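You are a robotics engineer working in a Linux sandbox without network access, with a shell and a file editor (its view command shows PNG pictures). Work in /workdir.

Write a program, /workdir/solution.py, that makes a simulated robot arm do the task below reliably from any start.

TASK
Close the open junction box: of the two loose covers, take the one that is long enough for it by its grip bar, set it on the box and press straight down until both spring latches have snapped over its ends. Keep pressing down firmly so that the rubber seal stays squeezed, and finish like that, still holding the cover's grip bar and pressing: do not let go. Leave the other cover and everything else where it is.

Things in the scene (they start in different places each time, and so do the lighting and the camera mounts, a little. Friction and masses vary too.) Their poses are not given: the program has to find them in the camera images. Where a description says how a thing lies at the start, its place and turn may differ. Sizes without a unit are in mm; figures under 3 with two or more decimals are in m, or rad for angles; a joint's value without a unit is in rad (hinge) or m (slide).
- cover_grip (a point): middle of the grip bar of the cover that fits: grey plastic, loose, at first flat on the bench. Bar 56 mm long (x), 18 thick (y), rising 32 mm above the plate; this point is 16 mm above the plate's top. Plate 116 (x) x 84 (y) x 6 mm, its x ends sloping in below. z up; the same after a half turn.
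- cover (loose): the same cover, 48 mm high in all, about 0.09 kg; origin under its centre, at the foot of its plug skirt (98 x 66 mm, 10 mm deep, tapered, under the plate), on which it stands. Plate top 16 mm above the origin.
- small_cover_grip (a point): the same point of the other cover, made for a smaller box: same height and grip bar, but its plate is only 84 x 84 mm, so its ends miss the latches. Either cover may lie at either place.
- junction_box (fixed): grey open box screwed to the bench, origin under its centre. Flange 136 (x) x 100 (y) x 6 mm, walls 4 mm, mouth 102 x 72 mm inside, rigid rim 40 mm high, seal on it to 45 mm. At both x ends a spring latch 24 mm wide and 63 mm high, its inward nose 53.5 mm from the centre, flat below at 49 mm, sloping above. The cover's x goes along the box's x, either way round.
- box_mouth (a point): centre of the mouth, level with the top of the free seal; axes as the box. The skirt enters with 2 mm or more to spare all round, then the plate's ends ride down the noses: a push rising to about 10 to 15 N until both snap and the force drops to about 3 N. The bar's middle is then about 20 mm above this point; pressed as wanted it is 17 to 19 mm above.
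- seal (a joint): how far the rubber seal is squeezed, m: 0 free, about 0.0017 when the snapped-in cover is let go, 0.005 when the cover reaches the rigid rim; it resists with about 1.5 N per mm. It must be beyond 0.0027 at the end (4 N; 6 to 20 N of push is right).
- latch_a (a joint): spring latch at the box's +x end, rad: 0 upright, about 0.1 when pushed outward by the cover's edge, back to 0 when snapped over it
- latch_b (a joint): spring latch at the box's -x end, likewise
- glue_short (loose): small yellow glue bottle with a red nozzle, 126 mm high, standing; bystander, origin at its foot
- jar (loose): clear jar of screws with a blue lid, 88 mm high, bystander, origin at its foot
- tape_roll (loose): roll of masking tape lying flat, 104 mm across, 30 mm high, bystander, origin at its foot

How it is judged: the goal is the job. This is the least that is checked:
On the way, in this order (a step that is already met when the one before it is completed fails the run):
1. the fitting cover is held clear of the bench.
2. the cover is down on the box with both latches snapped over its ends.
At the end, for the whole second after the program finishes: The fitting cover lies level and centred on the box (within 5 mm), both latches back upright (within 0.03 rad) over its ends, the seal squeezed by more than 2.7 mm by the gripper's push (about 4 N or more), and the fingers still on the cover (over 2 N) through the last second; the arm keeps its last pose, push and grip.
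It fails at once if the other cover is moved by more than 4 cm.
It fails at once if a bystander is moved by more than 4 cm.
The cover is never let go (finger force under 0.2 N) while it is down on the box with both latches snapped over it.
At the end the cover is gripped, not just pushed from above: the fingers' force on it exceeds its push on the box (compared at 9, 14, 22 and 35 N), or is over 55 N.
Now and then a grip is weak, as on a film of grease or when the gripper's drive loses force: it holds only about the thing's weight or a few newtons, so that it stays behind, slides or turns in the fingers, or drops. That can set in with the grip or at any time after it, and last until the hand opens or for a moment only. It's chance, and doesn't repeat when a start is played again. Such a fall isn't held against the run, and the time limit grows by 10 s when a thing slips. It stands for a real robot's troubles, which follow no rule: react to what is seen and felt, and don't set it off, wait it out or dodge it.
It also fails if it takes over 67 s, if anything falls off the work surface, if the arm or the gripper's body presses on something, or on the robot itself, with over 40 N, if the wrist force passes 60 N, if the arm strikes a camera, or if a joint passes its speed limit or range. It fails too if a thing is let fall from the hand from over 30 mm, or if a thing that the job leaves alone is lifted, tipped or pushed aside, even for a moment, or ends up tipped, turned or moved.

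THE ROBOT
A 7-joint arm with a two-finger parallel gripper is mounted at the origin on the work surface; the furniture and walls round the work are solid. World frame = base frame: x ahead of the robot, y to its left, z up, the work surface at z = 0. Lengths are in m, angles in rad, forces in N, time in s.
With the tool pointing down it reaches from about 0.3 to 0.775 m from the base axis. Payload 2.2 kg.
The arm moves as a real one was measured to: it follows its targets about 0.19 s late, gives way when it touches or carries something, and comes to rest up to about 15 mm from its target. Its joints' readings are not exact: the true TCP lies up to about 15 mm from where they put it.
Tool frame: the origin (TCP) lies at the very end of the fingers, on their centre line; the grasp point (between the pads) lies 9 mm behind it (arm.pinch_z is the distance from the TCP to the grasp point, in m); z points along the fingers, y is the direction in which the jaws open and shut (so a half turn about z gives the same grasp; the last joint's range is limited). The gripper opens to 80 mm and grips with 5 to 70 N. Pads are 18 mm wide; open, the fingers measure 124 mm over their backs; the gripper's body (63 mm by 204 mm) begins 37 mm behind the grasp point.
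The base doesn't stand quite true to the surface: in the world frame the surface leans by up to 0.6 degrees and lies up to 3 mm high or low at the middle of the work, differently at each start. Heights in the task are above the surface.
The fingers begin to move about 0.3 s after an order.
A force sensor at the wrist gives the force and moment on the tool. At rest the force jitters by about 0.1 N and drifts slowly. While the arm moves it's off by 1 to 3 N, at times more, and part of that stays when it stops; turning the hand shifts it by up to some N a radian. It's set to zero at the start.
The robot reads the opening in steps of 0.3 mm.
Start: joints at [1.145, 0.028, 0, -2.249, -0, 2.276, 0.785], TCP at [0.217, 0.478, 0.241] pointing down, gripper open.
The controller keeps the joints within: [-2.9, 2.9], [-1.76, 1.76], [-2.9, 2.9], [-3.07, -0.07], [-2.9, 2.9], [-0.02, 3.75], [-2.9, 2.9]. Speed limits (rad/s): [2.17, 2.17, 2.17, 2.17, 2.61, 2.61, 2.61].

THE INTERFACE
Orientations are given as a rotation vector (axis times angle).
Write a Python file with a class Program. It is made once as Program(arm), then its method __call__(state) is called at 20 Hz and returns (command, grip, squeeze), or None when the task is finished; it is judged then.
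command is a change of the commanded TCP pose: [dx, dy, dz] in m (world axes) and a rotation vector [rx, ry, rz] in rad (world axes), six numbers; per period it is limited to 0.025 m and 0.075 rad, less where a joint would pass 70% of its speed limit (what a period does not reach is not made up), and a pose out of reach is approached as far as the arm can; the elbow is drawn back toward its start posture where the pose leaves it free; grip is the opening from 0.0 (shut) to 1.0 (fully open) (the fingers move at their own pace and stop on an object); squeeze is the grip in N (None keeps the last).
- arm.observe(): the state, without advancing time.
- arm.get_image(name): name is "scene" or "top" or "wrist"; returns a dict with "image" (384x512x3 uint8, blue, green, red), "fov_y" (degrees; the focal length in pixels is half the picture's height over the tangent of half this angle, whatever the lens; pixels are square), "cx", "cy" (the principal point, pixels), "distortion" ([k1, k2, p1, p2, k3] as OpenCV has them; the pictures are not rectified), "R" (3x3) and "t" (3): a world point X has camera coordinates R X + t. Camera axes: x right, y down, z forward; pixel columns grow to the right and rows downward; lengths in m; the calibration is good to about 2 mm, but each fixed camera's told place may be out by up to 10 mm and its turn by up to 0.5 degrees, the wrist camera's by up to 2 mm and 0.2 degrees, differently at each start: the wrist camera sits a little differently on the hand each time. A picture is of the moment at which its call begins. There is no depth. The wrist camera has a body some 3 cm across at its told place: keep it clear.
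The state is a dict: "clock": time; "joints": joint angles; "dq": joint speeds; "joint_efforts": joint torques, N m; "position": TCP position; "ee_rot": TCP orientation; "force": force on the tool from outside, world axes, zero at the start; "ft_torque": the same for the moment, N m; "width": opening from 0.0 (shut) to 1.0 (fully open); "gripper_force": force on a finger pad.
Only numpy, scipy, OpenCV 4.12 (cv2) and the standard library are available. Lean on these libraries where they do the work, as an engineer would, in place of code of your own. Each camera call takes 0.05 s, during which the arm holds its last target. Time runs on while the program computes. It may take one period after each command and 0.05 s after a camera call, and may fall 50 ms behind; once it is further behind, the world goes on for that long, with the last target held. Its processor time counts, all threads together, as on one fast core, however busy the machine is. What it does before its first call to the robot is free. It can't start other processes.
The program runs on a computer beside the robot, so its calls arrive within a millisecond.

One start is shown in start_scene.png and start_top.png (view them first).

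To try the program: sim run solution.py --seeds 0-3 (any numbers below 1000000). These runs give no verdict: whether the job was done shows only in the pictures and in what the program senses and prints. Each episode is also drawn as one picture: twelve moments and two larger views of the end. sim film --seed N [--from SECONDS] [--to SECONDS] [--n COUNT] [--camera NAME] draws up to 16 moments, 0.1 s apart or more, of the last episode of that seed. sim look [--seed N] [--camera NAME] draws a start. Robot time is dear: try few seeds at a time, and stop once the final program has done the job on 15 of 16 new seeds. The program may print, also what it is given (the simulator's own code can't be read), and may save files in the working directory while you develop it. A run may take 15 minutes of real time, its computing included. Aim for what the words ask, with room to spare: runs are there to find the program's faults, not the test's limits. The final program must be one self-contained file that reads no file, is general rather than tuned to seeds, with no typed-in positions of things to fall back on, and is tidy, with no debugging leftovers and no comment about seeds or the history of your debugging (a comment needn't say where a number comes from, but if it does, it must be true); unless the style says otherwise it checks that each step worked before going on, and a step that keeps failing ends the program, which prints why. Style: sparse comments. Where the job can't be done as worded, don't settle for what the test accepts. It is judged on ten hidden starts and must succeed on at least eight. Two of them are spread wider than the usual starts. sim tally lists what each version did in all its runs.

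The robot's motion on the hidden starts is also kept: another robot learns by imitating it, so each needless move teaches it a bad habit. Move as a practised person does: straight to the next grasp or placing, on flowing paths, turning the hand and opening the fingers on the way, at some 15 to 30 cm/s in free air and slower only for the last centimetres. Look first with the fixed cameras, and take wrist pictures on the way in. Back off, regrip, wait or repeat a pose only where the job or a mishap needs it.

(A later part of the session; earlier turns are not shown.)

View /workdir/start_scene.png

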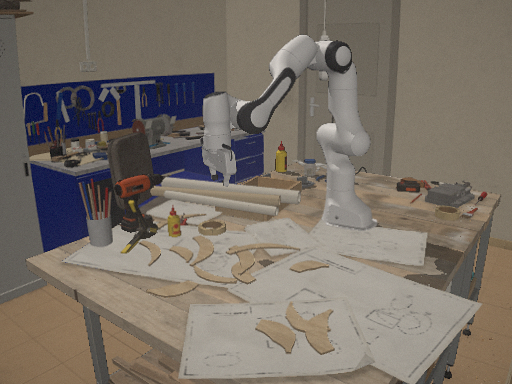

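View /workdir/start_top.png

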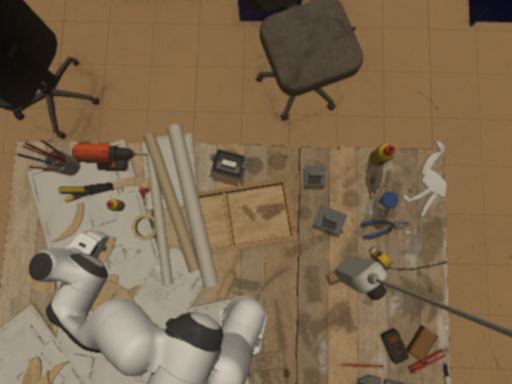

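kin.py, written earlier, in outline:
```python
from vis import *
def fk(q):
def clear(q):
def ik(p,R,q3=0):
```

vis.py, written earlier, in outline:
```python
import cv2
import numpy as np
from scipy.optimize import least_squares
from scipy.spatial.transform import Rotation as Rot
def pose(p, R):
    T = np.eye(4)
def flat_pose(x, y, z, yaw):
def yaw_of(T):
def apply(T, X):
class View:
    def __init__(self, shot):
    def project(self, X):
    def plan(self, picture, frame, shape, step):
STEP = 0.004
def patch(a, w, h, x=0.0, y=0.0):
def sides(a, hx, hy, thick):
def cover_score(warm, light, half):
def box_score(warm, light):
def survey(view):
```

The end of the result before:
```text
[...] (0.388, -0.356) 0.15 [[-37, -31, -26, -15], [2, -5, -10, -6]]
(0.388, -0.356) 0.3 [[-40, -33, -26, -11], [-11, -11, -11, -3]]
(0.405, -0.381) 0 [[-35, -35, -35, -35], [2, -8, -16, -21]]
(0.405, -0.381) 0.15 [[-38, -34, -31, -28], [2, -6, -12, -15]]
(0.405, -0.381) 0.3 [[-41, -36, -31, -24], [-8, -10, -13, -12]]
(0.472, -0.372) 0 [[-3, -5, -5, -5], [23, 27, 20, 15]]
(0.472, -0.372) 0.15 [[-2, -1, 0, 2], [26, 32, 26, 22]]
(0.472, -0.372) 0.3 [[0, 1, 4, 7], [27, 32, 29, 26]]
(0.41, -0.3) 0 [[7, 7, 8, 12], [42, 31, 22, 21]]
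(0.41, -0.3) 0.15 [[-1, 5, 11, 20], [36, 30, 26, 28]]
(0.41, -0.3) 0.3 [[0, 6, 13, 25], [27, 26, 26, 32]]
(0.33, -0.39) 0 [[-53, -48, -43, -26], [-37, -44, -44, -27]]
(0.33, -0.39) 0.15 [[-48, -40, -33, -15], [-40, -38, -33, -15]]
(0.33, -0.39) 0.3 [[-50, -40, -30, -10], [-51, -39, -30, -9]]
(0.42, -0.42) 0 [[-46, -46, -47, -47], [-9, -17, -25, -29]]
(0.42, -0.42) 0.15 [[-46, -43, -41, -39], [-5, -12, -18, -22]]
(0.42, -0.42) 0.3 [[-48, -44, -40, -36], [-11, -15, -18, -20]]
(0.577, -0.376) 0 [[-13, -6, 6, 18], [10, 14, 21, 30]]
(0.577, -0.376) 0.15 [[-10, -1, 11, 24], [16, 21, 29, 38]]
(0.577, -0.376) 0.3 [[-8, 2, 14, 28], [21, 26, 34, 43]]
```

```bash
cd /workdir; cat > t5.py <<'E'
from kin import *
import kin,pickle
A=[pickle.load(open(f'd/start{i}.pkl','rb'))[1] for i in range(16)]
out=[]
for z in (.54,.715):
    m=np.mean([View(a['top']).plan(a['top']['image'],flat_pose(.24,-.28,z,0),(401,401),.0005) for a in A],0);out.append(m)
Fv=pose([.24,-.28,.62],np.array([[-.89,-.46,0],[0,0,-1],[.46,-.89,0]]).T)
out.append(np.mean([View(a['scene']).plan(a['scene']['image'],Fv,(401,401),.001) for a in A],0))
for m in out: m[::40]=255;m[:,::40]=255;m[200]=0;m[:,200]=0
cv2.imwrite('m0.png',np.hstack(out))
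kin.S=flat_pose(.24,-.28,.63,np.radians(-42));kin.Hs=np.array([.034,.02,.095])
for xy in [(.355,-.34),(.405,-.381),(.33,-.39)]:
  for yaw in (.9,1.4,1.9):
    print(xy,yaw)
    for q3 in (0,-.1,-.2):
        print('  ',q3,[round(1e3*min(clear(ik([*xy,z],D(yaw,t),q3)) for z in (.023,.08))) for t in np.arange(-.6,.61,.1)])
E
python3 t5.py
```

View /workdir/m0.png

```text
(0.355, -0.34) 0.9
   0 [-54, -52, -50, -46, -38, -33, -33, -36, -36, -32, -24, -12, 2]
   -0.1 [-56, -55, -48, -37, -27, -20, -19, -22, -23, -19, -11, 1, 15]
   -0.2 [-55, -49, -40, -31, -22, -15, -10, -9, -8, -5, 2, 12, 24]
(0.355, -0.34) 1.4
   0 [-63, -57, -60, -54, -45, -37, -33, -35, -38, -41, -40, -32, -20]
   -0.1 [-65, -59, -54, -46, -35, -25, -19, -22, -31, -35, -31, -22, -9]
   -0.2 [-65, -60, -50, -39, -29, -18, -10, -6, -16, -24, -21, -11, 2]
(0.355, -0.34) 1.9
   0 [-72, -66, -60, -53, -46, -39, -33, -33, -35, -40, -45, -47, -42]
   -0.1 [-59, -55, -50, -44, -36, -26, -19, -18, -34, -41, -20, -26, -32]
   -0.2 [-47, -43, -39, -34, -28, -19, -10, -3, -13, -42, -20, -27, -24]
(0.405, -0.381) 0.9
   0 [-64, -63, -64, -59, -51, -44, -40, -36, -33, -27, -17, -5, 6]
   -0.1 [-66, -65, -57, -47, -39, -32, -27, -23, -18, -12, -3, 7, 18]
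   -0.2 [-66, -56, -46, -36, -27, -20, -14, -10, -6, 0, 8, 19, 26]
(0.405, -0.381) 1.4
   0 [-66, -74, -69, -60, -52, -45, -40, -38, -41, -42, -38, -31, -19]
   -0.1 [-66, -66, -58, -48, -40, -32, -27, -24, -24, -27, -25, -18, -10]
   -0.2 [-61, -54, -45, -36, -27, -20, -14, -11, -11, -13, -13, -8, 0]
(0.405, -0.381) 1.9
   0 [-54, -64, -59, -53, -48, -43, -40, -38, -43, -43, -45, -49, -51]
   -0.1 [-52, -50, -45, -40, -35, -31, -27, -25, -26, -40, -44, -49, -46]
   -0.2 [-38, -35, -31, -27, -22, -18, -14, -12, -12, -23, -37, -44, -37]
(0.33, -0.39) 0.9
   0 [-29, -43, -54, -51, -49, -47, -45, -45, -46, -48, -52, -50, -37]
   -0.1 [-42, -55, -57, -55, -52, -50, -47, -46, -47, -49, -46, -36, -23]
   -0.2 [-50, -54, -58, -58, -49, -40, -36, -36, -39, -38, -32, -24, -13]
(0.33, -0.39) 1.4
   0 [-37, -46, -54, -59, -54, -49, -45, -42, -41, -42, -45, -47, -48]
   -0.1 [-50, -58, -60, -59, -57, -52, -47, -44, -42, -44, -46, -48, -46]
   -0.2 [-63, -65, -63, -58, -53, -44, -36, -34, -41, -45, -47, -47, -37]
(0.33, -0.39) 1.9
   0 [-57, -63, -66, -59, -58, -51, -45, -40, -36, -31, -37, -28, -49]
   -0.1 [-71, -71, -69, -61, -60, -53, -47, -42, -38, -40, -48, -32, -36]
   -0.2 [-70, -70, -68, -63, -55, -46, -36, -29, -27, -41, -23, -35, 19]
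[ WARN:0@0.808] global loadsave.cpp:1063 imwrite_ Unsupported depth image for selected encoder is fallbacked to CV_8U.
```

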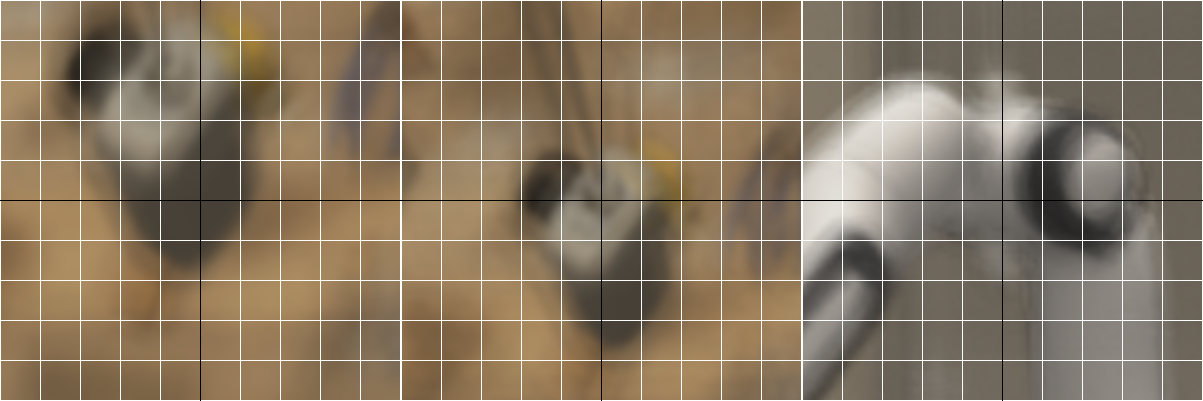

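```bash
cd /workdir; cat >> kin.py <<'E'
def fkf(q):
    T=np.eye(4);o=[]
    for (a,d,al),t in zip(DH+[(0,.2192,0)],list(q)+[-np.pi/4]):
        c,s=np.cos(t),np.sin(t);ca=1-abs(al)
        T=T@np.array([[c,-s,0,a],[s*ca,c*ca,-al,-al*d],[s*al,c*al,ca,ca*d],[0,0,0,1]]);o.append(T)
    return np.array(o)
def jac(F): return np.vstack([np.cross(F[:7,:3,2],F[7,:3,3]-F[:7,:3,3]).T,F[:7,:3,2].T])
E
cat > t6.py <<'E'
from kin import *
import pickle
np.set_printoptions(precision=3,suppress=True,linewidth=200)
L=[pickle.load(open('d/sock.pkl','rb'))[0],[l[0] for l in pickle.load(open('d/e12.pkl','rb'))[0]]]
A=[];b=[]
for l in L:
    Q=np.array([s['joints'] for s in l]);q0=Q[0]
    for i in range(0,len(Q)-8,8):
        a=0;y=0
        for j in range(i,i+8):
            q=(Q[j]+Q[j+1])/2;n=np.linalg.svd(jac(fkf(q)))[2][-1];n*=np.sign(n[2])
            a=a+n*(q0-q);y+=n@(Q[j+1]-Q[j])
        A.append(a);b.append(y)
        if l is L[0] or i<160: print(q,n,round(y/8,4))
A=np.array(A);b=np.array(b)
for m in ([2],[2,4],[0,1,2,4,5,6]):
    x=np.linalg.lstsq(A[:,m],b,rcond=None)[0];print(m,x,np.std(A[:,m]@x-b),np.std(b))
E
python3 t6.py
```

```text
[ 1.143  0.027 -0.007 -2.248  0.     2.268  0.784] [-0.706 -0.     0.708 -0.    -0.025  0.     0.018] -0.0004
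[ 1.108  0.006 -0.039 -2.219 -0.007  2.096  0.723] [-0.707 -0.     0.707  0.    -0.005 -0.     0.004] 0.0002
[ 1.043 -0.013 -0.089 -2.152 -0.066  1.815  0.626] [-0.708  0.001  0.706 -0.     0.008  0.001 -0.007] 0.0015
[ 0.963 -0.008 -0.139 -2.067 -0.183  1.524  0.501] [-0.708  0.001  0.706 -0.     0.004  0.001 -0.004] 0.0027
[ 0.881  0.052 -0.183 -1.973 -0.354  1.292  0.351] [-0.7   -0.006  0.713  0.003 -0.021 -0.011  0.026] 0.0034
[ 0.81   0.125 -0.222 -1.904 -0.55   1.15   0.198] [-0.687 -0.018  0.722  0.009 -0.046 -0.041  0.059] 0.003
[ 0.759  0.182 -0.254 -1.869 -0.714  1.088  0.081] [-0.674 -0.029  0.727  0.014 -0.066 -0.073  0.075] 0.0018
[ 0.74   0.208 -0.268 -1.857 -0.782  1.071  0.036] [-0.668 -0.034  0.729  0.016 -0.077 -0.088  0.081] 0.0006
[ 0.739  0.21  -0.268 -1.854 -0.784  1.069  0.034] [-0.668 -0.035  0.729  0.016 -0.077 -0.089  0.081] 0.0
[ 0.723  0.222 -0.278 -1.838 -0.791  1.069  0.021] [-0.664 -0.038  0.731  0.017 -0.083 -0.095  0.085] 0.0004
[ 0.645  0.296 -0.329 -1.746 -0.798  1.108 -0.036] [-0.642 -0.059  0.736  0.022 -0.124 -0.124  0.107] 0.0002
[ 0.535  0.438 -0.388 -1.569 -0.798  1.158 -0.131] [-0.588 -0.095  0.743  0.031 -0.211 -0.167  0.14 ] -0.0
[ 0.415  0.624 -0.433 -1.315 -0.761  1.167 -0.238] [-0.502 -0.126  0.746  0.04  -0.327 -0.192  0.171] -0.0013
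[ 0.33   0.783 -0.463 -1.082 -0.717  1.156 -0.323] [-0.418 -0.134  0.747  0.045 -0.426 -0.187  0.178] -0.0029
[ 0.323  0.823 -0.474 -1.023 -0.703  1.143 -0.34 ] [-0.396 -0.135  0.747  0.046 -0.448 -0.182  0.178] -0.0018
[ 1.141  0.027 -0.01  -2.249 -0.     2.276  0.776] [-0.706 -0.     0.708  0.    -0.025 -0.     0.018] -0.0005
[ 1.082  0.008 -0.064 -2.292 -0.     2.28   0.637] [-0.707 -0.     0.707  0.    -0.007 -0.     0.005] 0.0002
[ 0.969 -0.028 -0.157 -2.359 -0.     2.312  0.385] [-0.707  0.003  0.706 -0.     0.027  0.    -0.02 ] 0.0022
[ 0.825 -0.024 -0.257 -2.372 -0.002  2.339  0.079] [-0.707  0.005  0.706 -0.     0.025  0.    -0.018] 0.0049
[ 0.689  0.045 -0.308 -2.313  0.007  2.352 -0.177] [-0.705 -0.01   0.707 -0.    -0.047  0.     0.034] 0.0081
[ 0.58   0.137 -0.314 -2.22   0.04   2.352 -0.352] [-0.692 -0.031  0.7   -0.001 -0.141  0.004  0.1  ] 0.0063
[ 0.517  0.178 -0.285 -2.177  0.048  2.352 -0.403] [-0.684 -0.036  0.695 -0.002 -0.181  0.006  0.127] 0.0069
[ 0.483  0.178 -0.248 -2.175  0.048  2.352 -0.403] [-0.684 -0.031  0.695 -0.002 -0.179  0.006  0.125] 0.0062
[ 0.447  0.178 -0.213 -2.174  0.048  2.352 -0.403] [-0.685 -0.027  0.695 -0.002 -0.178  0.006  0.124] 0.006
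[ 0.392  0.182 -0.203 -2.174  0.048  2.352 -0.443] [-0.684 -0.026  0.695 -0.002 -0.181  0.006  0.127] 0.0057
[ 0.261  0.207 -0.219 -2.178  0.048  2.371 -0.591] [-0.679 -0.031  0.688 -0.002 -0.208  0.006  0.145] 0.0066
[ 0.082  0.272 -0.243 -2.15   0.077  2.405 -0.814] [-0.661 -0.045  0.67  -0.004 -0.276  0.013  0.19 ] 0.0071
[-0.097  0.396 -0.244 -2.022  0.113  2.405 -1.009] [-0.617 -0.061  0.64  -0.008 -0.377  0.025  0.251] 0.0064
[-0.211  0.489 -0.215 -1.914  0.119  2.405 -1.091] [-0.582 -0.062  0.619 -0.009 -0.439  0.03   0.284] 0.007
[-0.235  0.498 -0.186 -1.901  0.119  2.405 -1.093] [-0.58  -0.054  0.618 -0.01  -0.443  0.031  0.285] 0.0038
[-0.26   0.498 -0.161 -1.899  0.117  2.405 -1.093] [-0.581 -0.047  0.619 -0.009 -0.442  0.03   0.284] 0.0038
[-0.282  0.498 -0.138 -1.898  0.106  2.405 -1.093] [-0.582 -0.04   0.619 -0.008 -0.442  0.027  0.284] 0.004
[-0.304  0.535 -0.115 -1.898  0.099  2.419 -1.093] [-0.571 -0.035  0.603 -0.008 -0.467  0.027  0.301] 0.0036
[-0.322  0.589 -0.095 -1.892  0.093  2.465 -1.093] [-0.549 -0.031  0.573 -0.009 -0.51   0.026  0.328] 0.003
[-0.333  0.593 -0.083 -1.886  0.084  2.466 -1.089] [-0.548 -0.027  0.572 -0.008 -0.513  0.024  0.329] 0.0023
[2] [0.014] 0.020875933028071166 0.022257098565679055
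[2, 4] [0.026 0.042] 0.00910256097426829 0.022257098565679055
[0, 1, 2, 4, 5, 6] [-0.004  0.032  0.029  0.022  0.043 -0.006] 0.0047924999049540435 0.022257098565679055
```

```bash
cd /workdir; sed -i '/if l is L/d' t6.py; cat >> t6.py <<'E'
for m in ([1,2,3,4,5],):
    a=A[:,m].sum(1,keepdims=True);x=np.linalg.lstsq(a,b,rcond=None)[0];print(m,x,np.std(a@x-b))
E
python3 t6.py; cat >> kin.py <<'E'
def cyl(i,c0,c1,r,slant=0):
    c0,c1=np.array(c0,float),np.array(c1,float);a=np.linspace(0,2*np.pi,24,endpoint=False);ring=np.c_[r*np.cos(a),r*np.sin(a),0*a]
    return i,np.vstack([c0+(c1-c0)*u+ring+np.outer(np.sin(a),[0,0,slant*u]) for u in np.linspace(0,1,14)])
PTS=[cyl(3,(0,0,-.07),(0,0,.07),.06),cyl(4,(0,0,-.34),(0,0,-.16),.056,.055),cyl(4,(0,.08,-.2),(0,.08,.04),.035),cyl(5,(0,0,-.12),(0,0,.055),.052),cyl(6,(0,0,-.085),(0,0,.08),.045)]
S=flat_pose(.24,-.28,.625,np.radians(-42));Hs=np.array([.034,.02,.095]);Si=np.linalg.inv(S)
def clear2(F):
    o=[]
    for i,P in PTS:
        d=np.abs(apply(Si@F[i],P))-Hs;o.append((np.linalg.norm(np.maximum(d,0),axis=1)+np.minimum(d.max(1),0)).min())
    return min(o)
Q0=np.array([1.145,.028,0,-2.249,0,2.276,.785]);M=np.array([0,1,1,1,1,1,0])
def step(q,p,R):
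    for k in range(2):
        F=fkf(q);J=jac(F);e=np.r_[p-F[7,:3,3],(R*Rot.from_matrix(F[7,:3,:3]).inv()).as_rotvec()]
        Ji=np.linalg.pinv(J);q=q+Ji@e+(np.eye(7)-Ji@J)@(.015*M*(Q0-q))
    return q
E
cat > t7.py <<'E'
from kin import *
np.set_printoptions(precision=2,suppress=True,linewidth=200)
print('crash',[round(1e3*clear2(fkf(ik([.355,-.34,.075],D(1.4,0),q3)))) for q3 in (-.06,-.1,-.15)])
for xy in [(.355,-.34),(.405,-.381),(.33,-.39)]:
  for yaw in (.9,1.5,2.1):
    print(xy,yaw)
    for t in (0,.2,.35,.5):
        q=Q0.copy();c=[]
        for i in range(1,260):
            u=min(i/90,1);u=u*u*(3-2*u);a=1.145+(np.arctan2(xy[1],xy[0])-1.145)*u;r=.525+(np.hypot(*xy)-.525)*u
            z=.24-.15*u-.067*np.clip((i-90)/24,0,1)
            q=step(q,np.array([r*np.cos(a),r*np.sin(a),z]),D(1.145+(yaw-1.145)*u,t*u))
            if i in(90,114,140,180,259):c.append(round(1e3*clear2(fkf(q))))
            if i==140:qq=q
        print('   ',t,c,qq)
E
python3 t7.py
```

```text
[2] [0.014] 0.020875933028071166 0.022257098565679055
[2, 4] [0.026 0.042] 0.00910256097426829 0.022257098565679055
[0, 1, 2, 4, 5, 6] [-0.004  0.032  0.029  0.022  0.043 -0.006] 0.0047924999049540435 0.022257098565679055
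[1, 2, 3, 4, 5] [0.029] 0.00696681809466338
crash [-7, -4, -1]
(0.355, -0.34) 0.9
    0 [2, 1, -7, -13, -15] [-0.63  0.44 -0.11 -2.39  0.16  2.83 -0.99]
    0.2 [15, 21, 17, 12, 8] [-0.4   0.47 -0.32 -2.4  -0.2   2.84 -0.61]
    0.35 [29, 43, 41, 38, 35] [-0.26  0.5  -0.43 -2.37 -0.44  2.79 -0.34]
    0.5 [46, 65, 62, 58, 54] [-0.17  0.53 -0.48 -2.34 -0.65  2.69 -0.11]
(0.355, -0.34) 1.5
    0 [1, 0, -7, -14, -15] [-0.64  0.44 -0.1  -2.39  0.14  2.83 -1.58]
    0.2 [13, 18, 18, 18, 18] [-0.4   0.46 -0.33 -2.47 -0.16  3.02 -1.24]
    0.35 [20, 47, 55, 67, 77] [-0.11  0.53 -0.6  -2.49 -0.42  3.13 -0.91]
    0.5 [25, 68, 78, 103, 135] [ 0.06  0.63 -0.81 -2.42 -1.11  3.15 -0.2 ]
(0.355, -0.34) 2.1
    0 [1, -2, -9, -14, -15] [-0.65  0.44 -0.09 -2.39  0.13  2.83 -2.17]
    0.2 [12, -1, -1, -2, -2] [-0.59  0.45 -0.15 -2.51  0.01  3.14 -2.04]
    0.35 [14, 15, 15, 17, 19] [-0.42  0.5  -0.32 -2.57 -0.13  3.38 -1.86]
    0.5 [49, 81, 62, 48, 38] [-0.17  0.62 -0.55 -2.6  -0.19  3.62 -1.69]
(0.405, -0.381) 0.9
    0 [-3, -8, -13, -19, -18] [-0.65  0.55 -0.09 -2.17  0.11  2.72 -0.95]
    0.2 [20, 24, 18, 12, 7] [-0.46  0.57 -0.26 -2.17 -0.16  2.72 -0.65]
    0.35 [39, 49, 45, 40, 36] [-0.33  0.6  -0.36 -2.15 -0.34  2.69 -0.43]
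    0.5 [61, 66, 63, 59, 55] [-0.23  0.64 -0.43 -2.13 -0.51  2.61 -0.25]
(0.405, -0.381) 1.5
    0 [-4, -10, -15, -19, -19] [-0.67  0.55 -0.08 -2.17  0.1   2.72 -1.54]
    0.2 [7, 16, 13, 10, 7] [-0.47  0.56 -0.25 -2.25 -0.13  2.9  -1.27]
    0.35 [22, 46, 50, 54, 57] [-0.25  0.6  -0.47 -2.29 -0.33  3.02 -1.01]
    0.5 [42, 86, 96, 106, 117] [-0.01  0.69 -0.7  -2.3  -0.54  3.1  -0.71]
(0.405, -0.381) 2.1
    0 [-7, -10, -16, -18, -19] [-0.68  0.55 -0.07 -2.17  0.09  2.72 -2.13]
    0.2 [-5, -7, -9, -11, -12] [-0.62  0.54 -0.12 -2.29 -0.01  3.02 -2.02]
    0.35 [0, 6, 8, 11, 13] [-0.49  0.57 -0.25 -2.36 -0.11  3.25 -1.88]
    0.5 [16, 50, 44, 39, 35] [-0.29  0.65 -0.44 -2.41 -0.14  3.48 -1.76]
(0.33, -0.39) 0.9
    0 [-12, -17, -20, -15, -20] [-0.74  0.48 -0.11 -2.33  0.15  2.8  -1.09]
    0.2 [-7, -6, -9, -10, -11] [-0.51  0.5  -0.31 -2.35 -0.18  2.84 -0.73]
    0.35 [2, 14, 12, 9, 6] [-0.35  0.53 -0.45 -2.33 -0.42  2.82 -0.46]
    0.5 [18, 38, 35, 33, 28] [-0.24  0.56 -0.52 -2.31 -0.64  2.75 -0.21]
(0.33, -0.39) 1.5
    0 [-14, -15, -19, -15, -20] [-0.75  0.48 -0.1  -2.33  0.14  2.8  -1.68]
    0.2 [-4, -10, -11, -12, -12] [-0.54  0.49 -0.29 -2.41 -0.12  3.02 -1.39]
    0.35 [1, 16, 23, 30, 37] [-0.26  0.56 -0.56 -2.45 -0.3   3.16 -1.13]
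    0.5 [8, 68, 81, 93, 103] [ 0.02  0.7  -0.83 -2.47 -0.52  3.28 -0.79]
(0.33, -0.39) 2.1
    0 [-15, -17, -18, -16, -20] [-0.76  0.48 -0.09 -2.33  0.12  2.8  -2.27]
    0.2 [-5, -16, -17, -18, -19] [-0.75  0.47 -0.09 -2.45  0.05  3.12 -2.19]
    0.35 [-2, -16, -15, -14, -14] [-0.66  0.51 -0.2  -2.51 -0.09  3.36 -2.04]
    0.5 [1, 12, 8, 10, 12] [-0.46  0.6  -0.4  -2.55 -0.17  3.61 -1.88]
```

```bash
cd /workdir; cat > t8.py <<'E'
from vis import *
import pickle
log,ims,o=pickle.load(open('d/e12.pkl','rb'))
g=lambda a:(255*(a/255.)**.6).astype(np.uint8)
z=lambda a,f:g(cv2.resize(a,None,fx=f,fy=f,interpolation=cv2.INTER_CUBIC))
cv2.imwrite('m0.png',np.hstack([z(ims[27][1]['image'][60:370,170:380],3),z(ims[5][1]['image'][30:340,220:400],3),z(ims[23][1]['image'][0:310,170:380],3)]))
E
python3 t8.py
```

View /workdir/m0.png

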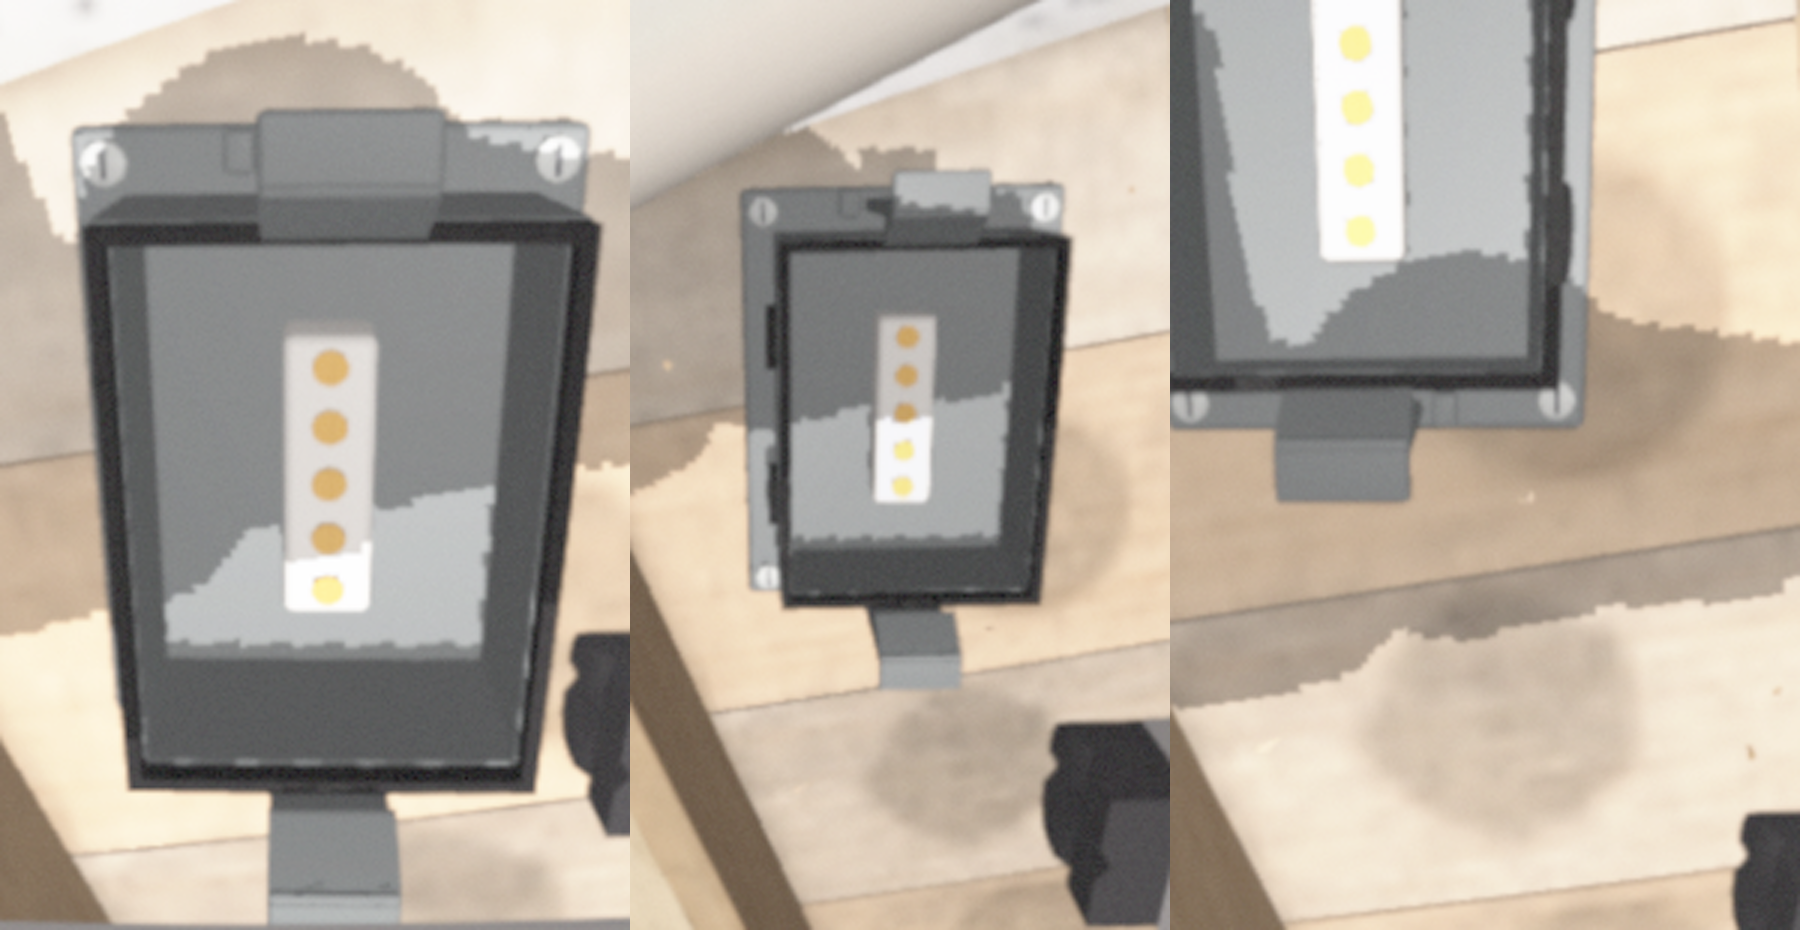

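```bash
cd /workdir; cat > fit.py <<'E'
from vis import *


def outline(hx, hy, top, foot, eye, inward=False, gap=0.0):
    """Points and normals along the visible edge of a rectangular wall, seen from eye."""
    points, normals = [], []
    for axis, half, other in ((0, hx, hy), (1, hy, hx)):
        along = np.linspace(0.004 - other, other - 0.004, int(other / 0.002))
        along = along[np.abs(along) >= (gap if axis == 0 else 0)]
        for sign in (1, -1):
            P, n = np.zeros((2, len(along), 3))
            faces_eye = (sign * eye[axis] > half) != inward
            P[:, axis], P[:, 1 - axis], P[:, 2] = sign * half, along, foot[axis] if faces_eye else top
            n[:, axis] = -sign if inward else sign
            points.append(P)
            normals.append(n)
    return np.vstack(points), np.vstack(normals)


def cover_edges(eye, half=0.058):
    P, n = outline(half, 0.042, 0.016, (0.016, 0.010), eye)
    keep = ~hidden(P, eye, BAR)
    return P[keep], n[keep], np.ones(keep.sum(), bool)


def box_edges(eye):
    outer = outline(0.0548, 0.0398, 0.045, (0.04, 0.04), eye, gap=0.017)
    inner = outline(0.0512, 0.0362, 0.045, (0.04, 0.04), eye, inward=True, gap=0.017)
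    P, n = outline(0.068, 0.05, 0.006, (0, 0), eye, gap=0.024)
    keep = ~hidden(P, eye, WALLS)
    P, n = np.vstack([outer[0], inner[0], P[keep]]), np.vstack([outer[1], inner[1], n[keep]])
    return P, n, P[:, 2] < 0.01


BAR = np.array([[-0.031, -0.012, 0.016], [0.031, 0.012, 0.05]])
WALLS = np.array([[-0.057, -0.042, 0.006], [0.057, 0.042, 0.046]])
PLATE = np.array([[-0.06, -0.044, 0.009], [0.06, 0.044, 0.017]])


def hidden(P, eye, block):
    """Which points lie behind an axis-aligned block."""
    t = (block[:, None] - eye) / (P - eye + 1e-12)
    return np.maximum(t.min(0).max(1), 0) < np.minimum(t.max(0).min(1), 1)


def nudged(T, d):
    return T @ pose(d[:3], Rot.from_rotvec(d[3:]).as_matrix())


def channels(view):
    log = np.log(cv2.GaussianBlur(view.image.astype(np.float32), (0, 0), 0.7) + 6)
    return (log[..., 0] + log[..., 1] + log[..., 2]) / 3, log[..., 2] - log[..., 0]


class EdgeFit:
    """A model's edges laid over a picture. Normals point to the lighter side, or from grey to wood."""

    def __init__(self, view, edges, T, screens):
        P, n, by_colour = edges(apply(np.linalg.inv(T), view.centre))
        X = apply(T, P)
        uv = view.project(X)
        keep = (uv > 5).all(1) & (uv < [view.w - 6, view.h - 26]).all(1)
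        for frame, block in screens:
            back = np.linalg.inv(frame)
            keep &= ~hidden(apply(back, X), apply(back, view.centre), block)
        self.view, self.T = view, T
        self.P, self.n, self.by_colour = P[keep], n[keep], by_colour[keep]

    def linearise(self, T):
        """Pixels, their unit normals and their derivatives by the six pose parameters."""
        along = np.cross(self.n, [0, 0, 1])
        moves = [0 * along, along, self.n] + [a + 0 * along for a in np.eye(3)] + [np.cross(a, self.P) for a in np.eye(3)]
        uv = self.view.project(apply(T, (self.P + 1e-4 * np.array(moves)).reshape(-1, 3))).reshape(9, -1, 2)
        d = (uv[1:] - uv[0]) / 1e-4
        normal = d[0][:, ::-1] * [1, -1]
        normal *= (np.sign((normal * d[1]).sum(1)) / np.linalg.norm(normal, axis=1))[:, None]
        return uv[0], normal, d[2:]

    def profiles(self, uv, normal, reach):
        """Strength of a fitting edge at each whole pixel within reach along each normal."""
        at = (uv[:, None] + np.arange(-reach - 2, reach + 3)[:, None] * normal[:, None]).astype(np.float32)
        side = (normal[:, None, ::-1] * [1, -1]).astype(np.float32)
        bgr = np.mean([cv2.remap(self.view.image, at + k * side, None, cv2.INTER_LINEAR,
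                                 borderMode=cv2.BORDER_REPLICATE) for k in (-1, 0, 1)], axis=0)
        log = np.log(bgr + 6)
        signal = np.where(self.by_colour[:, None], log[..., 2] - log[..., 0], log.mean(2))
        return np.clip((signal[:, 4:] - signal[:, :-4]) / 0.25, 0, 1), bgr

    def search(self, shift, turn, rise):
        """Best pose on a grid around the first guess."""
        best = (-1, None)
        steps = np.arange(-shift, shift + 1e-6, 0.002)
        grid = np.stack(np.meshgrid(steps, steps, np.arange(-rise, rise + 1e-6, 0.006)), -1).reshape(-1, 3)
        for yaw in np.arange(-turn, turn + 1e-6, 0.04):
            T = nudged(self.T, [0, 0, 0, 0, 0, yaw])
            uv, normal, d = self.linearise(T)
            offset = np.rint(grid @ (d[:3] * normal).sum(2)[:, ::2]).astype(int)
            reach = np.abs(offset).max()
            strength = self.profiles(uv, normal, reach)[0][::2]
            score = strength[np.arange(len(strength)), offset + reach].mean(1)
            if score.max() > best[0]:
                best = (score.max(), nudged(T, np.r_[grid[score.argmax()], 0, 0, 0]))
        return best[1]

    def refine(self, spread):
        """Least-squares pose, given the guess's spread, and the share of points that lie on an edge."""
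        x = np.zeros(6)
        rows = np.arange(len(self.P))
        for reach in (7, 4, 3):
            uv, normal, d = self.linearise(nudged(self.T, x * spread))
            J = (d * normal).sum(2).T * spread
            strength, bgr = self.profiles(uv, normal, reach)
            change = bgr[:, 3:-1] - bgr[:, 1:-3]
            slope = np.where(self.by_colour[:, None], np.linalg.norm(change, axis=2), change.sum(2))
            peak = (slope[:, 1:-1] >= slope[:, :-2]) & (slope[:, 1:-1] > slope[:, 2:])
            merit = peak * strength[:, 1:-1] * (1 - 0.4 * np.abs(np.arange(1 - reach, reach)) / reach)
            k = merit.argmax(1)
            found = merit[rows, k] > 0.25
            a, b, c = (slope[rows, k + i] for i in range(3))
            seen = k + 1 - reach + 0.5 * (c - a) / np.maximum(2 * b - a - c, 1e-6) * found + J @ x
            for _ in range(5):
                weight = 0.3 * found / (1 + ((J @ x - seen) / (0.2 * reach)) ** 2)
                x = np.linalg.solve(J.T * weight @ J + np.eye(6), J.T @ (weight * seen))
        return nudged(self.T, x * spread), np.mean(found & (np.abs(J @ x - seen) < 1.2))
E
cat > t9.py <<'E'
from fit import *
import pickle,time
np.set_printoptions(precision=1,suppress=True,linewidth=200)
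log,ims,o=pickle.load(open('d/e12.pkl','rb'))
for name,edges,idx in (('box',box_edges,[3,4,5,6,7,23,24,25,26,27]),('cover',cover_edges,range(8,22))):
  for i in idx:
    st,sh=ims[i];v=View(sh);H=pose(st['position'],Rot.from_rotvec(st['ee_rot']).as_matrix())
    scr=[(H,np.array([[-.014,.036,-.06],[.014,.07,.003]])),(H,np.array([[-.014,-.07,-.06],[.014,-.036,.003]]))]
    t=time.time();T=EdgeFit(v,edges,o[name][0][1],scr).search(.03,.16,.018);t1=time.time()
    e=EdgeFit(v,edges,T,scr);T,q=e.refine(np.array([.01,.01,.01,.002,.002,.1]))
    print(name,i,st['position']*1e3,T[:3,3]*1e3,round(np.degrees(yaw_of(T)),2),len(e.P),round(q,2),round(t1-t,3),round(time.time()-t1,3))
cv2.imwrite('m0.png',np.vstack([np.hstack([ims[k][1]['image'] for k in r]) for r in ((3,4,5),(24,25,27),(7,8,10))]))
E
OMP_NUM_THREADS=1 python3 t9.py
```

View /workdir/m0.png

```text
box 3 [468.6 198.6 213.4] [596.  119.6   9.5] 81.66 160 0.57 0.112 0.005
box 4 [529.8 135.6 204.3] [593.9 117.8   8.6] 81.2 195 0.77 0.111 0.007
box 5 [540.9 130.4 200.5] [593.4 117.6   8.8] 81.32 195 0.84 0.107 0.006
box 6 [544.5 113.4 199.1] [593.3 117.2   8. ] 81.13 194 0.85 0.117 0.005
box 7 [555.7   2.7 181.4] [590.5 116.8   4.7] 81.37 111 0.79 0.05 0.005
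box 23 [588.9  15.4 127.1] [590.8 117.2   6.1] 81.34 117 0.71 0.058 0.005
box 24 [580.3 116.6 129.7] [593.  118.2   6.8] 81.17 193 0.58 0.086 0.006
box 25 [580.1 129.6 131.5] [593.4 118.4   7.5] 81.3 193 0.64 0.088 0.006
box 26 [579.3 128.8 124.5] [593.3 118.6   7.5] 81.28 193 0.64 0.087 0.006
box 27 [579.5 128.3  92.5] [592.4 120.    8.1] 81.28 139 0.72 0.093 0.006
cover 8 [ 562.1 -136.9  157.6] [ 589.4 -269.6   15.9] 74.39 68 0.96 0.043 0.004
cover 9 [ 574.6 -241.8  136.9] [ 586.  -271.4   12.2] 75.13 100 0.97 0.05 0.004
cover 10 [ 582.9 -254.   130.1] [ 585.6 -271.9   11.7] 75.05 100 0.97 0.049 0.004
cover 11 [ 581.1 -253.1  123.9] [ 585.7 -271.7   11.6] 75.06 100 0.98 0.045 0.004
cover 12 [ 577.4 -252.    86.5] [ 586.4 -270.4   11. ] 75.21 92 0.9 0.046 0.004
cover 13 [ 579.1 -253.    77.5] [ 586.5 -270.2   11.3] 75.06 88 0.89 0.051 0.004
cover 14 [ 580.8 -252.9   78.4] [ 586.5 -270.3   11. ] 75.11 92 0.87 0.05 0.004
cover 15 [ 583.1 -253.    78.3] [ 586.5 -270.3   10.7] 75.11 91 0.89 0.049 0.004
cover 16 [ 582.4 -254.5   78.2] [ 586.4 -270.4   10.7] 75.13 91 0.9 0.05 0.004
cover 17 [ 583.1 -252.9   78.1] [ 586.5 -270.4   10.7] 75.12 91 0.89 0.051 0.004
cover 18 [ 581.7 -256.    78.1] [ 586.4 -270.4   10.6] 75.12 91 0.9 0.05 0.004
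cover 19 [ 584.6 -256.8   83.6] [ 586.3 -270.6   10.8] 75.1 92 0.89 0.05 0.004
cover 20 [ 588.9 -257.2  117.3] [ 585.9 -271.8   11.4] 74.95 100 0.95 0.052 0.004
cover 21 [ 590.9 -241.2  125.2] [ 586.2 -271.8   11.4] 75.1 92 0.97 0.051 0.005
```

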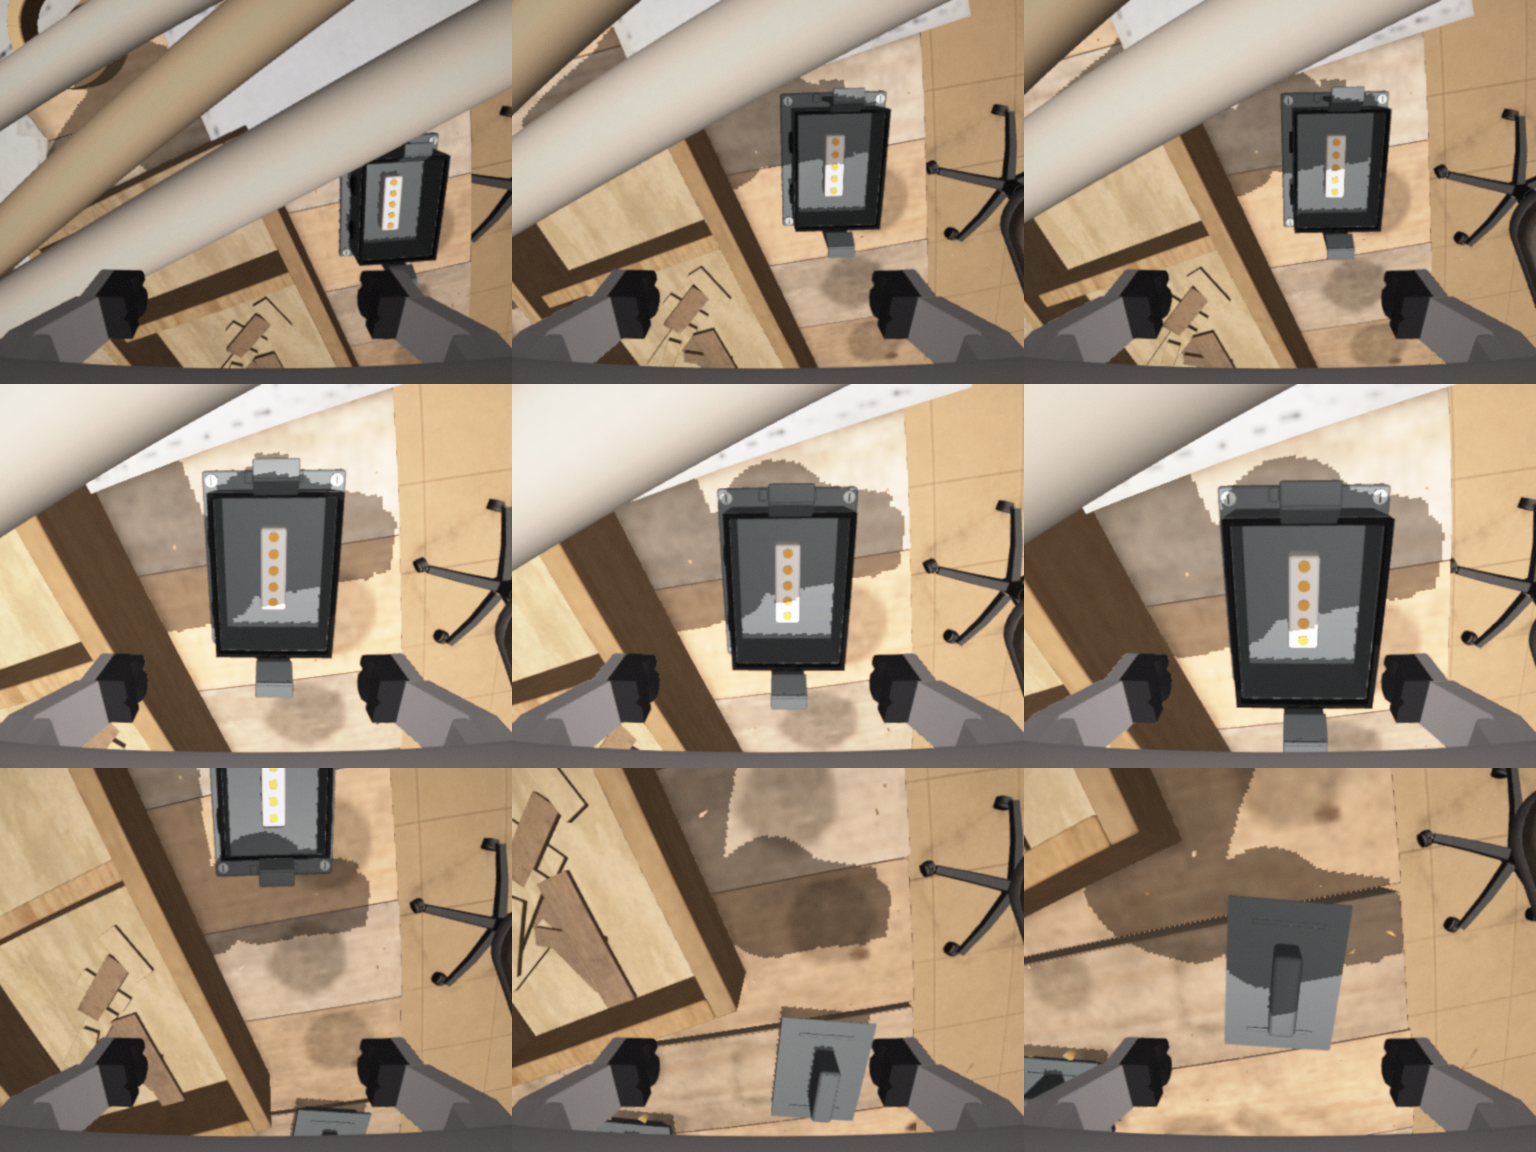

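```bash
cd /workdir; cat > t10.py <<'E'
from fit import *
import pickle,time
np.set_printoptions(precision=3,suppress=True,linewidth=200)
log,ims,o=pickle.load(open('d/e12.pkl','rb'))
V=[View(i[1]) for i in ims]
obs=[(5,5,220,1),(5,435,2,1),(5,2,96,-1),(5,180,2,-1),(25,2,177,1),(25,338,1,1),(27,2,151,1),(27,298,1,1),(3,510,96,1),(3,200,254,1),(3,470,1,-1),(24,2,150,1),(24,278,1,1)]
def f(x):
    a=np.array([.5,x[0],x[1]]);d=np.array([1,x[2],x[3]]);r=[]
    for i,u,v,s in obs:
        ray=V[i].T[:3,:3].T@np.r_[cv2.undistortPoints(np.float32([[u,v]]),V[i].K,V[i].dist)[0,0],1]
        n=np.cross(d,ray);n/=np.linalg.norm(n);r.append((n@(a-V[i].centre)*s-x[4])*1e3)
    return r
r=least_squares(f,[.22,.1,.27,0,.025]);print('tube',r.x,r.fun)
ob=[(8,226,243),(10,94,67),(7,262,362)]
r=least_squares(lambda X:np.concatenate([V[i].project([X])[0]-[u,v] for i,u,v in ob]),[.5,-.15,.05]);print('tray',r.x,r.fun)
for i in (4,5,7,23,24,25,27):
    v=V[i];T=flat_pose(.593,.118,.007,np.radians(81.3));e=EdgeFit(v,box_edges,T,[]);T,q=e.refine(np.array([.01,.01,.01,.01,.01,.1]))
    uv,n,d=e.linearise(T);s,bgr=e.profiles(uv,n,3);sl=(bgr[:,3:-1]-bgr[:,1:-3]).sum(2);sl[e.by_colour]=abs(sl[e.by_colour]);w=np.maximum(sl,1e-3)**3;off=w@np.arange(-3,4)/w.sum(1)
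    mm=off/np.einsum('kij,ij,ik->i',d[:3],n,e.n)*1e3
    key=np.c_[(e.P*e.n).sum(1),e.n[:,:2],e.P[:,2]].round(4);print(i,round(q,2),T[:3,3],np.degrees(T[2,:2]))
    print('   ',' '.join(f"{k[0]*1e3:.0f}{'+-'[int(k[1]+k[2]<0)]}{'xy'[int(k[2]!=0)]}z{k[3]*1e3:.0f}:{np.median(mm[(key==k).all(1)]):.1f}({np.median(s.max(1)[(key==k).all(1)]):.1f})" for k in np.unique(key,axis=0)))
E
python3 t10.py
cat > t7.py <<'E'
from kin import *
from multiprocessing import Pool
def cl(a):
    xy,yaw,t=a;q=Q0.copy();c=[]
    for i in range(1,160):
        u=min(i/90,1);u=u*u*(3-2*u);a=1.145+(np.arctan2(xy[1],xy[0])-1.145)*u;r=.525+(np.hypot(*xy)-.525)*u
        z=.24-.15*u-.067*np.clip((i-90)/24,0,1)
        q=step(q,np.array([r*np.cos(a),r*np.sin(a),z]),D(1.145+(yaw-1.145)*u,t*min(1,u*1.5)))
        if i in(90,114,159):c.append(round(1e3*clear2(fkf(q))))
    return min(c)
with Pool(4) as P:
  for r in (.43,.5,.58,.68):
    for az in (-30,-34,-38,-42,-46):
        if r>.6 and az<-38: continue
        xy=r*np.array([np.cos(np.radians(az)),np.sin(np.radians(az))])
        print(r,az,xy.round(2),[P.map(cl,[(xy,yaw,t) for t in (0,.1,.2,.3,.4)]) for yaw in (1,1.5,2)])
E
OMP_NUM_THREADS=1 python3 t7.py
```

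```text
tube [ 0.216  0.115  0.28  -0.026  0.03 ] [ 2.11   3.047  1.365 -4.817 -2.658 -2.399 -2.753 -0.536  1.59  -0.475  3.363  0.794  1.369]
tray [ 0.532 -0.163  0.084] [-10.341   5.338   7.357  -3.848  -0.477   0.829]
4 0.88 [0.594 0.118 0.009] [-0.226 -0.451]
    -51-xz45:-0.9(1.0) -51+xz40:-1.1(1.0) -36-yz45:-0.6(1.0) -36+yz40:-0.8(1.0) 40-yz45:-0.4(1.0) 40+yz40:1.9(1.0) 50-yz6:-0.5(0.8) 50+yz0:-0.2(1.0) 55-xz45:-0.3(1.0) 55+xz40:1.7(1.0) 68-xz6:-0.0(1.0) 68+xz0:-0.2(1.0)
5 0.85 [0.594 0.117 0.009] [-0.259 -0.677]
    -51-xz45:-0.8(1.0) -51+xz40:-1.1(1.0) -36-yz45:-0.2(1.0) -36+yz40:-1.0(1.0) 40-yz45:-0.3(1.0) 40+yz40:0.9(1.0) 50-yz6:-0.3(0.8) 50+yz0:-0.3(1.0) 55-xz45:-0.4(1.0) 55+xz40:1.7(1.0) 68-xz6:-0.8(1.0) 68+xz0:-0.3(0.9)
7 0.84 [0.591 0.116 0.005] [-0.231 -0.366]
    -51+xz40:0.0(1.0) -36-yz40:1.2(1.0) -36+yz40:-0.5(1.0) 40-yz45:-0.3(1.0) 40+yz45:-0.0(1.0) 50-yz6:-2.0(1.0) 50+yz6:-0.2(1.0) 55-xz45:-0.5(1.0) 68-xz6:0.7(1.0)
23 0.68 [0.591 0.117 0.006] [-0.182 -0.139]
    -51+xz40:-0.1(1.0) -36-yz40:-0.9(1.0) -36+yz40:-0.0(1.0) 40-yz45:-1.0(1.0) 40+yz45:-0.2(1.0) 50-yz6:-0.2(1.0) 50+yz6:-0.8(1.0) 55-xz45:-1.0(1.0) 68-xz6:-0.1(1.0)
24 0.66 [0.593 0.118 0.006] [-0.219 -0.797]
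    -51-xz45:-1.0(1.0) -51+xz40:-1.7(1.0) -36-yz40:-1.0(1.0) -36+yz40:-0.7(1.0) 40-yz45:-0.3(1.0) 40+yz45:0.7(1.0) 50-yz6:-0.4(0.6) 50+yz6:-0.9(1.0) 55-xz45:0.0(1.0) 55+xz40:0.8(1.0) 68+xz6:-0.1(0.7)
25 0.68 [0.594 0.118 0.007] [-0.253 -0.774]
    -51-xz45:-1.2(1.0) -51+xz40:-1.8(1.0) -36-yz40:-1.0(1.0) -36+yz40:-0.7(1.0) 40-yz45:-0.4(1.0) 40+yz45:0.1(1.0) 50-yz6:-0.3(1.0) 50+yz6:-0.4(1.0) 55-xz45:0.1(1.0) 55+xz40:-0.0(1.0) 68+xz0:0.1(0.9)
27 0.69 [0.592 0.12  0.008] [-0.352 -0.107]
    -51-xz45:-1.1(1.0) -51+xz40:-1.0(1.0) -36-yz40:-0.2(1.0) -36+yz40:-0.9(1.0) 40-yz45:-0.3(1.0) 40+yz45:-0.2(1.0) 50-yz6:0.1(0.8) 50+yz6:-1.6(0.5) 55-xz45:-0.7(1.0) 55+xz40:-0.0(1.0) 68+xz0:-0.1(0.8)
0.43 -30 [ 0.37 -0.21] [[61, 73, 77, 83, 93], [60, 74, 73, 73, 76], [60, 69, 70, 59, 14]]
0.43 -34 [ 0.36 -0.24] [[42, 54, 61, 66, 74], [41, 55, 58, 57, 58], [41, 51, 58, 46, -6]]
0.43 -38 [ 0.34 -0.26] [[25, 37, 46, 49, 56], [24, 38, 46, 44, 33], [24, 32, 41, 37, -13]]
0.43 -42 [ 0.32 -0.29] [[11, 20, 33, 35, 40], [11, 22, 31, 33, 6], [10, 16, 22, 34, -19]]
0.43 -46 [ 0.3  -0.31] [[1, 6, 18, 22, 27], [0, 10, 16, 24, -9], [0, 6, 10, 19, -13]]
0.5 -30 [ 0.43 -0.25] [[53, 70, 83, 93, 105], [52, 68, 76, 82, 89], [51, 62, 66, 66, 68]]
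0.5 -34 [ 0.41 -0.28] [[32, 48, 62, 71, 83], [31, 46, 55, 60, 66], [30, 40, 47, 46, 47]]
0.5 -38 [ 0.39 -0.31] [[10, 27, 41, 50, 62], [9, 25, 36, 41, 46], [8, 17, 29, 28, 29]]
0.5 -42 [ 0.37 -0.33] [[-5, 7, 23, 31, 40], [-6, 3, 17, 22, 26], [-6, -1, 7, 12, 12]]
0.5 -46 [ 0.35 -0.36] [[-15, -9, 4, 12, 20], [-15, -7, 3, 7, 9], [-16, -12, -5, -2, 4]]
0.58 -30 [ 0.5  -0.29] [[38, 54, 71, 86, 102], [37, 53, 72, 91, 107], [36, 47, 62, 73, 81]]
0.58 -34 [ 0.48 -0.32] [[23, 36, 52, 68, 83], [22, 35, 52, 71, 82], [22, 30, 42, 48, 55]]
0.58 -38 [ 0.46 -0.36] [[6, 23, 35, 50, 65], [5, 22, 35, 48, 58], [4, 13, 21, 23, 29]]
0.58 -42 [ 0.43 -0.39] [[-16, 2, 21, 35, 48], [-17, -2, 15, 23, 33], [-18, -10, -1, -2, 1]]
0.58 -46 [ 0.4  -0.42] [[-19, -18, -2, 15, 29], [-19, -19, -7, 1, 10], [-20, -19, -19, -17, -15]]
0.68 -30 [ 0.59 -0.34] [[32, 50, 69, 87, 105], [31, 48, 68, 81, 94], [30, 41, 54, 61, 70]]
0.68 -34 [ 0.56 -0.38] [[9, 28, 47, 66, 83], [8, 26, 45, 59, 72], [7, 18, 31, 39, 47]]
0.68 -38 [ 0.54 -0.42] [[-1, 6, 25, 44, 61], [0, 2, 21, 38, 50], [0, -3, 5, 19, 27]]
```

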